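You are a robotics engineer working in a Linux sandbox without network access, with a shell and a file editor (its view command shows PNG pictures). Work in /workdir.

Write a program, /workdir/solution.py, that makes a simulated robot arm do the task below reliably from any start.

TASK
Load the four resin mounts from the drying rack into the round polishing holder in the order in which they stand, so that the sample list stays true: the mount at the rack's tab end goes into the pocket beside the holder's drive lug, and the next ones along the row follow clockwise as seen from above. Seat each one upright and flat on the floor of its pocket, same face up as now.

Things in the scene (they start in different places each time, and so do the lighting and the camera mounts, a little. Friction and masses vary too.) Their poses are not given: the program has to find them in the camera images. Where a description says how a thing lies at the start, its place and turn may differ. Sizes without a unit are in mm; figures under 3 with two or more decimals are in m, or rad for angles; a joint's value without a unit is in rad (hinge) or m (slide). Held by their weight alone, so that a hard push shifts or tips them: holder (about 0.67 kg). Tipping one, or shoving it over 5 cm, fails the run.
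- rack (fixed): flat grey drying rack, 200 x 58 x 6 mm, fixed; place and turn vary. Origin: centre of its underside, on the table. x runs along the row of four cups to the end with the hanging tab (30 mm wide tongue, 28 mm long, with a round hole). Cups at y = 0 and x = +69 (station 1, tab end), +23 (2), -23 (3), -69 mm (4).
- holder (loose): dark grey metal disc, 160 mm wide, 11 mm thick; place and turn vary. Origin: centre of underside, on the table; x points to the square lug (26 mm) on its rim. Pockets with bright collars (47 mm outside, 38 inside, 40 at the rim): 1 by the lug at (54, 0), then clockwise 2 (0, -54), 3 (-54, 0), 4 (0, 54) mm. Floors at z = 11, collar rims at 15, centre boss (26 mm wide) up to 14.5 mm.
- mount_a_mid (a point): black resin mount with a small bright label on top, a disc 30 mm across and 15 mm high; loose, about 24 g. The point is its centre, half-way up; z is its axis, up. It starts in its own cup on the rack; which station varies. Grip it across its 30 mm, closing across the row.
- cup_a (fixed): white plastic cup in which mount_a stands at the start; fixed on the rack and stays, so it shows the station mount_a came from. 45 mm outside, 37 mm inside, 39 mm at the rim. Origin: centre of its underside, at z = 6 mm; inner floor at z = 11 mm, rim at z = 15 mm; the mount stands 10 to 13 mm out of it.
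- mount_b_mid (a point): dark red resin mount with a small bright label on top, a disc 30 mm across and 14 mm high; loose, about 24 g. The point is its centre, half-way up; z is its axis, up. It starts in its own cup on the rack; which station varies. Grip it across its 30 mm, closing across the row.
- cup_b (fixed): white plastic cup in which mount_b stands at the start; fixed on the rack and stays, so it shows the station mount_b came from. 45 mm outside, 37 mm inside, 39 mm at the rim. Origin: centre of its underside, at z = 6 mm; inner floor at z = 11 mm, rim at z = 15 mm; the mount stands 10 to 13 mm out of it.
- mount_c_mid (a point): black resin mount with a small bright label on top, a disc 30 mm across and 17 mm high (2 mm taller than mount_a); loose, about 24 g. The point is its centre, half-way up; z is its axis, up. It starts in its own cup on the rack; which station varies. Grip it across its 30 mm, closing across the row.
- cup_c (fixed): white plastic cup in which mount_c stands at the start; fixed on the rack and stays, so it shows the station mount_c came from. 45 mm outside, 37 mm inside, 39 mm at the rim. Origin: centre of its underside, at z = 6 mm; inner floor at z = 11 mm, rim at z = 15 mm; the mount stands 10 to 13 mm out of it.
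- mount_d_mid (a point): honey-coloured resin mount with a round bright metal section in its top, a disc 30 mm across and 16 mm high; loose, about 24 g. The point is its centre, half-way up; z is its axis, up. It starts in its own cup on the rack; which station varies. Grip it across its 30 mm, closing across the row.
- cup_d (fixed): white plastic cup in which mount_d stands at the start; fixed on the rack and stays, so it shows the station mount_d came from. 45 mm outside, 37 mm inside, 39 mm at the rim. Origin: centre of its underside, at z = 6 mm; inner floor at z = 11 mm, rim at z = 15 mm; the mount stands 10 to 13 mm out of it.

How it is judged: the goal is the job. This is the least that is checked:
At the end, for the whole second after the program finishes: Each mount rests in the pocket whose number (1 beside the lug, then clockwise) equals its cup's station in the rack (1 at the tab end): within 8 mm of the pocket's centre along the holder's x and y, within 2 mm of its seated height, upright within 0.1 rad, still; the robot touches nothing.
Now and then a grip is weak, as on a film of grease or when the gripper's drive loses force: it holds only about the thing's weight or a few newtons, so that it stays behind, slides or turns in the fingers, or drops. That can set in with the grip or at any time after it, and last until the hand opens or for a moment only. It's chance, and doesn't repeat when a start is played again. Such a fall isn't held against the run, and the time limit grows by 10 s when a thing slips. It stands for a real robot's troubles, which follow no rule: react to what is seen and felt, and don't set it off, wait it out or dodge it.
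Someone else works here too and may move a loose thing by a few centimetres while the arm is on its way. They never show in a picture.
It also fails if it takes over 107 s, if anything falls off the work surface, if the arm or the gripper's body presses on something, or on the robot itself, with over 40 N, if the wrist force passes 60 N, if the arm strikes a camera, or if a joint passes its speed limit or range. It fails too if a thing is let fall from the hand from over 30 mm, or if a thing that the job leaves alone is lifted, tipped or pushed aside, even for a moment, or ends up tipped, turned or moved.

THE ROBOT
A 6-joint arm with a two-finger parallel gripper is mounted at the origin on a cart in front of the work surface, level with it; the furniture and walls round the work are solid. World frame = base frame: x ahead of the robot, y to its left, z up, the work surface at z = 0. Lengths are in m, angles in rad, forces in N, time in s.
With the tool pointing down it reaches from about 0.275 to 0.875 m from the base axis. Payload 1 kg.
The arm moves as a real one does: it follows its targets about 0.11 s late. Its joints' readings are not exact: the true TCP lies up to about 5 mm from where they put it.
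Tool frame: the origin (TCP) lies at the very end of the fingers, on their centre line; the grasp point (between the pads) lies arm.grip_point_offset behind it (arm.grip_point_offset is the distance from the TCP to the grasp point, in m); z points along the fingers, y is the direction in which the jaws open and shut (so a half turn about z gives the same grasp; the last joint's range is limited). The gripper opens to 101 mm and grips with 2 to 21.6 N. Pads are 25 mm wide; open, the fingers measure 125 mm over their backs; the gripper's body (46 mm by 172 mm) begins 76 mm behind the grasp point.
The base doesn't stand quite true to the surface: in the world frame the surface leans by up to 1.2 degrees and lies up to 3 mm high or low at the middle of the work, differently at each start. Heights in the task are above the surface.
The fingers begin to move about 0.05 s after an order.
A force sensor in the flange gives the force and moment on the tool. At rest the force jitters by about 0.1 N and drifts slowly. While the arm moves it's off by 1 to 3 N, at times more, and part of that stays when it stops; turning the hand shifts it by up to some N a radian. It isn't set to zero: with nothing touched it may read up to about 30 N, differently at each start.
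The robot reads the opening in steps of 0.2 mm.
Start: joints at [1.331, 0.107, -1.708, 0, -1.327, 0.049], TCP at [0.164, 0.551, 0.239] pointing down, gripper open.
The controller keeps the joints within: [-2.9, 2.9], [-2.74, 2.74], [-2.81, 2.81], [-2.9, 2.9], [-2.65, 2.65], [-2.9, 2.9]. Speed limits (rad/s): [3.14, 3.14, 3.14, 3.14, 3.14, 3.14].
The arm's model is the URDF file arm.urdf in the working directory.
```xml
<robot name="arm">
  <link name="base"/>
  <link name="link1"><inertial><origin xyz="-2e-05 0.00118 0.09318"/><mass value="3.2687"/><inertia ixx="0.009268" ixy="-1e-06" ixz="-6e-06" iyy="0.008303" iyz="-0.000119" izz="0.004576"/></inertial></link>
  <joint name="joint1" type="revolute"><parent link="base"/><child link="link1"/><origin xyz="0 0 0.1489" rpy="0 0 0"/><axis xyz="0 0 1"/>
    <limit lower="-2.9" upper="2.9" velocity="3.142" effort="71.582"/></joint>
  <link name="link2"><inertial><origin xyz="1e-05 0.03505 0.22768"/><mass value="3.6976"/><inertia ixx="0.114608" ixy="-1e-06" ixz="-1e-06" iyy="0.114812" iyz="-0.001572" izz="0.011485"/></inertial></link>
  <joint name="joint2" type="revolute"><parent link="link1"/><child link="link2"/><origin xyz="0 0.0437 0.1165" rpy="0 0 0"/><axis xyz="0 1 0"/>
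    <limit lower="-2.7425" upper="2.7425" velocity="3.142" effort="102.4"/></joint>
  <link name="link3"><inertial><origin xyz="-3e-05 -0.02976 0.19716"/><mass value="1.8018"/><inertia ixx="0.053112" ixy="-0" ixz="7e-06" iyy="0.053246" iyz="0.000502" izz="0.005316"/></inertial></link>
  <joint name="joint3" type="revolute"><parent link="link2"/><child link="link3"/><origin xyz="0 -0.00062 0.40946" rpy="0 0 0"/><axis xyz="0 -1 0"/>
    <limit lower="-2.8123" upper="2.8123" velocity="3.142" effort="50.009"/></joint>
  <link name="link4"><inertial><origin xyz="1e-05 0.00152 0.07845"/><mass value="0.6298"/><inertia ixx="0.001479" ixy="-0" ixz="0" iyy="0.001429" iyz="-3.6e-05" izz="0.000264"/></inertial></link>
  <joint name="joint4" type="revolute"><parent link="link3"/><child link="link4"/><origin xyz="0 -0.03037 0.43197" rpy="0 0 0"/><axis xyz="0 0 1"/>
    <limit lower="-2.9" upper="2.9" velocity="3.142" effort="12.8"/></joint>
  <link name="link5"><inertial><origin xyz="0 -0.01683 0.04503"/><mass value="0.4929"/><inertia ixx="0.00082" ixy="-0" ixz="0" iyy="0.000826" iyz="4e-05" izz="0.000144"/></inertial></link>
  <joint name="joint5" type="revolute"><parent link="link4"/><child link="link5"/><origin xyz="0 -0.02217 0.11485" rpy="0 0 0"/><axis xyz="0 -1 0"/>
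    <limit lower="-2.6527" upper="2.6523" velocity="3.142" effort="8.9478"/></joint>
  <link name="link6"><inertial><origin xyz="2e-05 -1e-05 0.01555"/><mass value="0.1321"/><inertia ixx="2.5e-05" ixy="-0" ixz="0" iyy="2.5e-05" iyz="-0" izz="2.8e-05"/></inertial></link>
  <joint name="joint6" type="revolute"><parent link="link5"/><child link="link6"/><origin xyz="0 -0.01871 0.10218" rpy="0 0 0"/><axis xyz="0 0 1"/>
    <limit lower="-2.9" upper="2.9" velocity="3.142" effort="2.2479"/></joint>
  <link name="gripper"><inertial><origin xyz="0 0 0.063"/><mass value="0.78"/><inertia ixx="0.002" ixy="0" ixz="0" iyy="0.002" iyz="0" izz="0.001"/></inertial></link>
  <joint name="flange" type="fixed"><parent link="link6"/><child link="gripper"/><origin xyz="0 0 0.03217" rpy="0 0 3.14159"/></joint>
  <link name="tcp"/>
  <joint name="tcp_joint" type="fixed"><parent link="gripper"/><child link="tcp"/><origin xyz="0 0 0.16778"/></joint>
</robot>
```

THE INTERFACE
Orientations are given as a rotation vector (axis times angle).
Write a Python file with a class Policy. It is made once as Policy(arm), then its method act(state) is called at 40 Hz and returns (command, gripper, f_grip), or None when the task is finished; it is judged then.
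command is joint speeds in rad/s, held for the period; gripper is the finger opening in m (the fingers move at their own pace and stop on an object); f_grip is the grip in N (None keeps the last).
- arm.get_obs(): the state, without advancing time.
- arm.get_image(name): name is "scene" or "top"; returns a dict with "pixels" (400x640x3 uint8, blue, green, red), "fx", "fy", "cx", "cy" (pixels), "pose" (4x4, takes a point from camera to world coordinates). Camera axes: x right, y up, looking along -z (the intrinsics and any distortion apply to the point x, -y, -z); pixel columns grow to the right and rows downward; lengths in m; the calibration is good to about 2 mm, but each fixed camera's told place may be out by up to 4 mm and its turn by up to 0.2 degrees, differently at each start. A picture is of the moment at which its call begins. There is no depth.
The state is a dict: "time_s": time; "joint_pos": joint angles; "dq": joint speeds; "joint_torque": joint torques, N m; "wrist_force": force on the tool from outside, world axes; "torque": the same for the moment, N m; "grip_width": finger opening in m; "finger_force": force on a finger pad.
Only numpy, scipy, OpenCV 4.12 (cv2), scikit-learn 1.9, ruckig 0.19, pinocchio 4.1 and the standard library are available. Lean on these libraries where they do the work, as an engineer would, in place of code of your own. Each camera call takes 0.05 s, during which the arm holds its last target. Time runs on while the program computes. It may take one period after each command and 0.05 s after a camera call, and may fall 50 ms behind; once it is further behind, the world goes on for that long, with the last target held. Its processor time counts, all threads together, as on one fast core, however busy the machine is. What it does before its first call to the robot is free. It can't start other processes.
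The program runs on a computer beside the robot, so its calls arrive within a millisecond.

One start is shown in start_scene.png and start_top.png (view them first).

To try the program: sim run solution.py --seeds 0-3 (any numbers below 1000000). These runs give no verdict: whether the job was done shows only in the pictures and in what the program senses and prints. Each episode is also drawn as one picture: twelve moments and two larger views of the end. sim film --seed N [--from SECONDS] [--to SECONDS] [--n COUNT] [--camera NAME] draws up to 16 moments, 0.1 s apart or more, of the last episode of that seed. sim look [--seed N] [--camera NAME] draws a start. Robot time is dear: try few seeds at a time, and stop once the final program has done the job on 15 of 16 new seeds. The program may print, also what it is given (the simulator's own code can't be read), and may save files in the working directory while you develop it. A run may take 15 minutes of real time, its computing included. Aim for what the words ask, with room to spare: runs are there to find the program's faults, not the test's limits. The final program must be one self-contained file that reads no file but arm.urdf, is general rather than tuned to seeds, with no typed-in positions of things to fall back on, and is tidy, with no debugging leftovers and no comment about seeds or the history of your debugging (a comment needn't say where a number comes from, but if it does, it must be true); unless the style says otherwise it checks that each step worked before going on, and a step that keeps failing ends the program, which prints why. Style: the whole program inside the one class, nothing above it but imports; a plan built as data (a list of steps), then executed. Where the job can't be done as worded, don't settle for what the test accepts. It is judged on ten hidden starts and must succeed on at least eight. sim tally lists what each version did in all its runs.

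View /workdir/start_scene.png

View /workdir/start_top.png

```bash
cd /workdir; ls -la; sim --help; sim run --help; sim look --help; sim film --help; nproc; python3 -V
```

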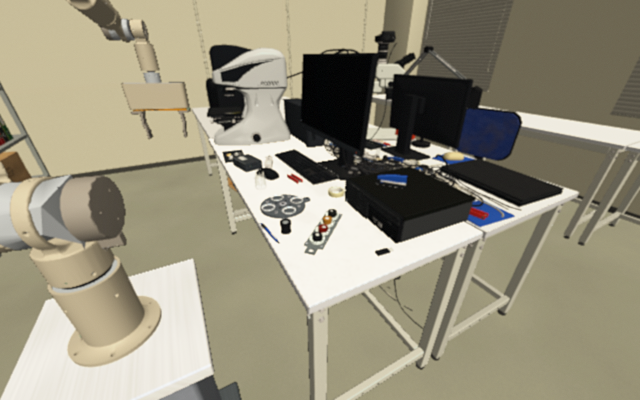

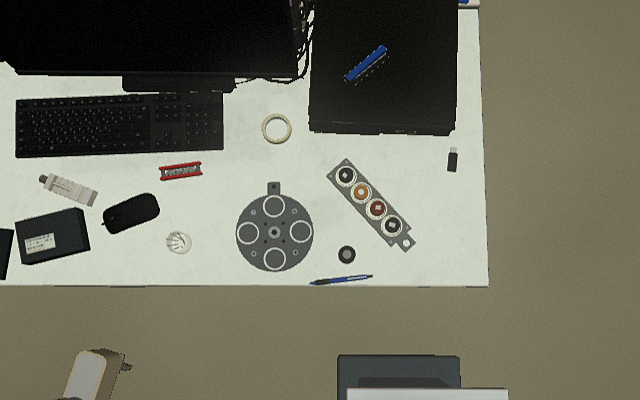

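```text
total 772
drwxr-xr-x  3 agent agent   4096 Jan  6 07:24 .
drwxr-xr-x 23 root  root    4096 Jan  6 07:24 ..
-rw-r--r--  1 agent agent   3043 Jan  1  1970 arm.urdf
drwxr-xr-x  2 agent agent   4096 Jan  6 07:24 pics
-rw-r--r--  1 agent agent 335114 Jan  1  1970 start_scene.png
-rw-r--r--  1 agent agent 437878 Jan  1  1970 start_top.png
usage: sim [-h] {run,look,film,tally} ...

positional arguments:
  {run,look,film,tally}

options:
  -h, --help            show this help message and exit
usage: sim run [-h] [--seeds SEEDS] [--film] program

positional arguments:
  program

options:
  -h, --help     show this help message and exit
  --seeds SEEDS
  --film
usage: sim look [-h] [--seed SEED] [--camera CAMERA]

options:
  -h, --help       show this help message and exit
  --seed SEED
  --camera CAMERA
usage: sim film [-h] [--seed SEED] [--from START] [--to STOP] [--n N]
                [--camera CAMERA]

options:
  -h, --help       show this help message and exit
  --seed SEED
  --from START
  --to STOP
  --n N
  --camera CAMERA
4
Python 3.13.15
```

```bash
cd /workdir; for s in 1 2 3; do sim look --seed $s --camera top; done; sim look --seed 1; ls pics
mkdir -p data; cat > probe.py <<'E'
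import numpy as np, pickle, os, time
class Policy:
    def __init__(s, arm):
        s.arm=arm
        print([a for a in dir(arm) if not a.startswith('_')], arm.grip_point_offset)
    def act(s, st):
        print(st)
        d={'st':st}
        for n in ('top','scene'):
            d[n]=[s.arm.get_image(n) for i in range(4)]
            print({k:v for k,v in d[n][0].items() if k!='pixels'})
        k=len(os.listdir('data'))
        pickle.dump(d,open(f'data/p{k}_{int(abs(st["wrist_force"][0])*1000)}.pkl','wb'))
        return None
E
sim run probe.py --seeds 0-1; ls data
```

```text
picture: /workdir/pics/look_1.png
picture: /workdir/pics/look_2.png
picture: /workdir/pics/look_3.png
picture: /workdir/pics/look_4.png
look_1.png
look_2.png
look_3.png
look_4.png
seed 0: ran (1.7 s)
  peaks (forces smoothed over 0.04 s; joint_speed as a share of its limit): {'wrist_N': 0.15, 'joint_speed': 0.0}
  printed:
    ['MotionError', 'get_image', 'get_obs', 'grip_point_offset'] 0.0115
    {'time_s': 0.0, 'joint_pos': array([ 1.33090771,  0.10682954, -1.70776517,  0.0025584 , -1.32756229,
            0.04898781]), 'dq': array([ 0.00193192, -0.0014515 , -0.00047971, -0.00016071, -0.00182125,
            0.00014929]), 'joint_torque': array([-7.29727661e-02, -1.75588719e+01,  1.45853197e+01, -5.89936554e-01,
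           -5.66661166e-02,  5.88953456e-03]), 'wrist_force': array([  3.6377691 ,   6.38286043, -10.65244665]), 'torque': array([ 0.16129069, -0.21433469, -0.07183682]), 'finger_force': 0.0, 'grip_width': 0.100788}
    {'fx': 665.2563766025384, 'fy': 665.2563766025384, 'cx': 322.5598486230086, 'cy': 193.95916071328688, 'pose': array([[ 0.00402728,  0.9862213 , -0.16538238,  0.33025382],
           [-0.99995412,  0.00253427, -0.0092376 ,  0.19048146],
           [-0.00869119,  0.16541199,  0.98618626,  1.34491562],
           [ 0.        ,  0.        ,  0.        ,  1.        ]])}
    {'fx': 265.408964324082, 'fy': 265.408964324082, 'cx': 323.1494147641829, 'cy': 205.19022214466847, 'pose': array([[ 0.88749009,  0.23650521, -0.39550806,  0.19131027],
           [-0.45963378,  0.39258072, -0.79662862, -0.49323263],
           [-0.03313798,  0.88878887,  0.45711728,  0.43057444],
           [ 0.        ,  0.        ,  0.        ,  1.        ]])}
seed 1: ran (1.7 s)
  peaks (forces smoothed over 0.04 s; joint_speed as a share of its limit): {'wrist_N': 0.37, 'joint_speed': 0.0}
  printed:
    ['MotionError', 'get_image', 'get_obs', 'grip_point_offset'] 0.0115
    {'time_s': 0.0, 'joint_pos': array([ 1.33108704,  0.10649282, -1.72193874,  0.00269127, -1.32737591,
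            0.04900972]), 'dq': array([-1.18392545e-05,  3.91789614e-03, -5.78380802e-03,  1.63371989e-03,
            2.84122915e-03,  1.66134868e-03]), 'joint_torque': array([-3.91637089e-01, -1.69641523e+01,  1.36589965e+01, -6.48738205e-01,
           -4.19581682e-02,  1.37348592e-02]), 'wrist_force': array([ 0.782281  , -6.51912714, -2.7585915 ]), 'torque': array([-0.05907542,  0.03007961, -0.06405233]), 'finger_force': 0.0, 'grip_width': 0.100788}
    {'fx': 665.2563766025384, 'fy': 665.2563766025384, 'cx': 322.5598486230086, 'cy': 193.95916071328688, 'pose': array([[-0.01910177,  0.99199192, -0.12484853,  0.35424092],
           [-0.99979477, -0.01810907,  0.00908141,  0.19547477],
           [ 0.00674779,  0.12499638,  0.99213425,  1.34224116],
           [ 0.        ,  0.        ,  0.        ,  1.        ]])}
    {'fx': 265.408964324082, 'fy': 265.408964324082, 'cx': 323.1494147641829, 'cy': 205.19022214466847, 'pose': array([[ 0.88409512,  0.23488987, -0.40398337,  0.21380291],
           [-0.46701184,  0.41338622, -0.78167242, -0.47011284],
           [-0.01660578,  0.87973779,  0.47516909,  0.44592442],
           [ 0.        ,  0.        ,  0.        ,  1.        ]])}
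2 run
p0_782.pkl
p1_3637.pkl
```

```bash
cd /workdir; python3 -c "
import cv2,numpy as np,pickle,glob
ims=[cv2.imread(f'pics/look_{i}.png') for i in (1,2,3,4)]
print([i.shape for i in ims])
cv2.imwrite('v.png',np.vstack([np.hstack([cv2.resize(i,(640,400)) for i in ims[:2]]),np.hstack([cv2.resize(i,(640,400)) for i in ims[2:]])]))
d=pickle.load(open('data/p1_3637.pkl','rb'))
t=np.mean([x['pixels'] for x in d['top']],0).astype('uint8')
s=np.mean([x['pixels'] for x in d['scene']],0).astype('uint8')
print(np.std([x['pixels'] for x in d['top']],0).mean(),np.std([x['pixels'] for x in d['scene']],0).mean())
cv2.imwrite('v2.png',np.vstack([cv2.resize(t[130:300,200:460],None,fx=5,fy=5,interpolation=cv2.INTER_NEAREST),cv2.resize(s[170:270,240:370],None,fx=10,fy=10,interpolation=cv2.INTER_NEAREST)]))
"
```

View /workdir/v.png

View /workdir/v2.png

```text
[(400, 640, 3), (400, 640, 3), (400, 640, 3), (400, 640, 3)]
2.1646263274346413 0.5647303649235637
```

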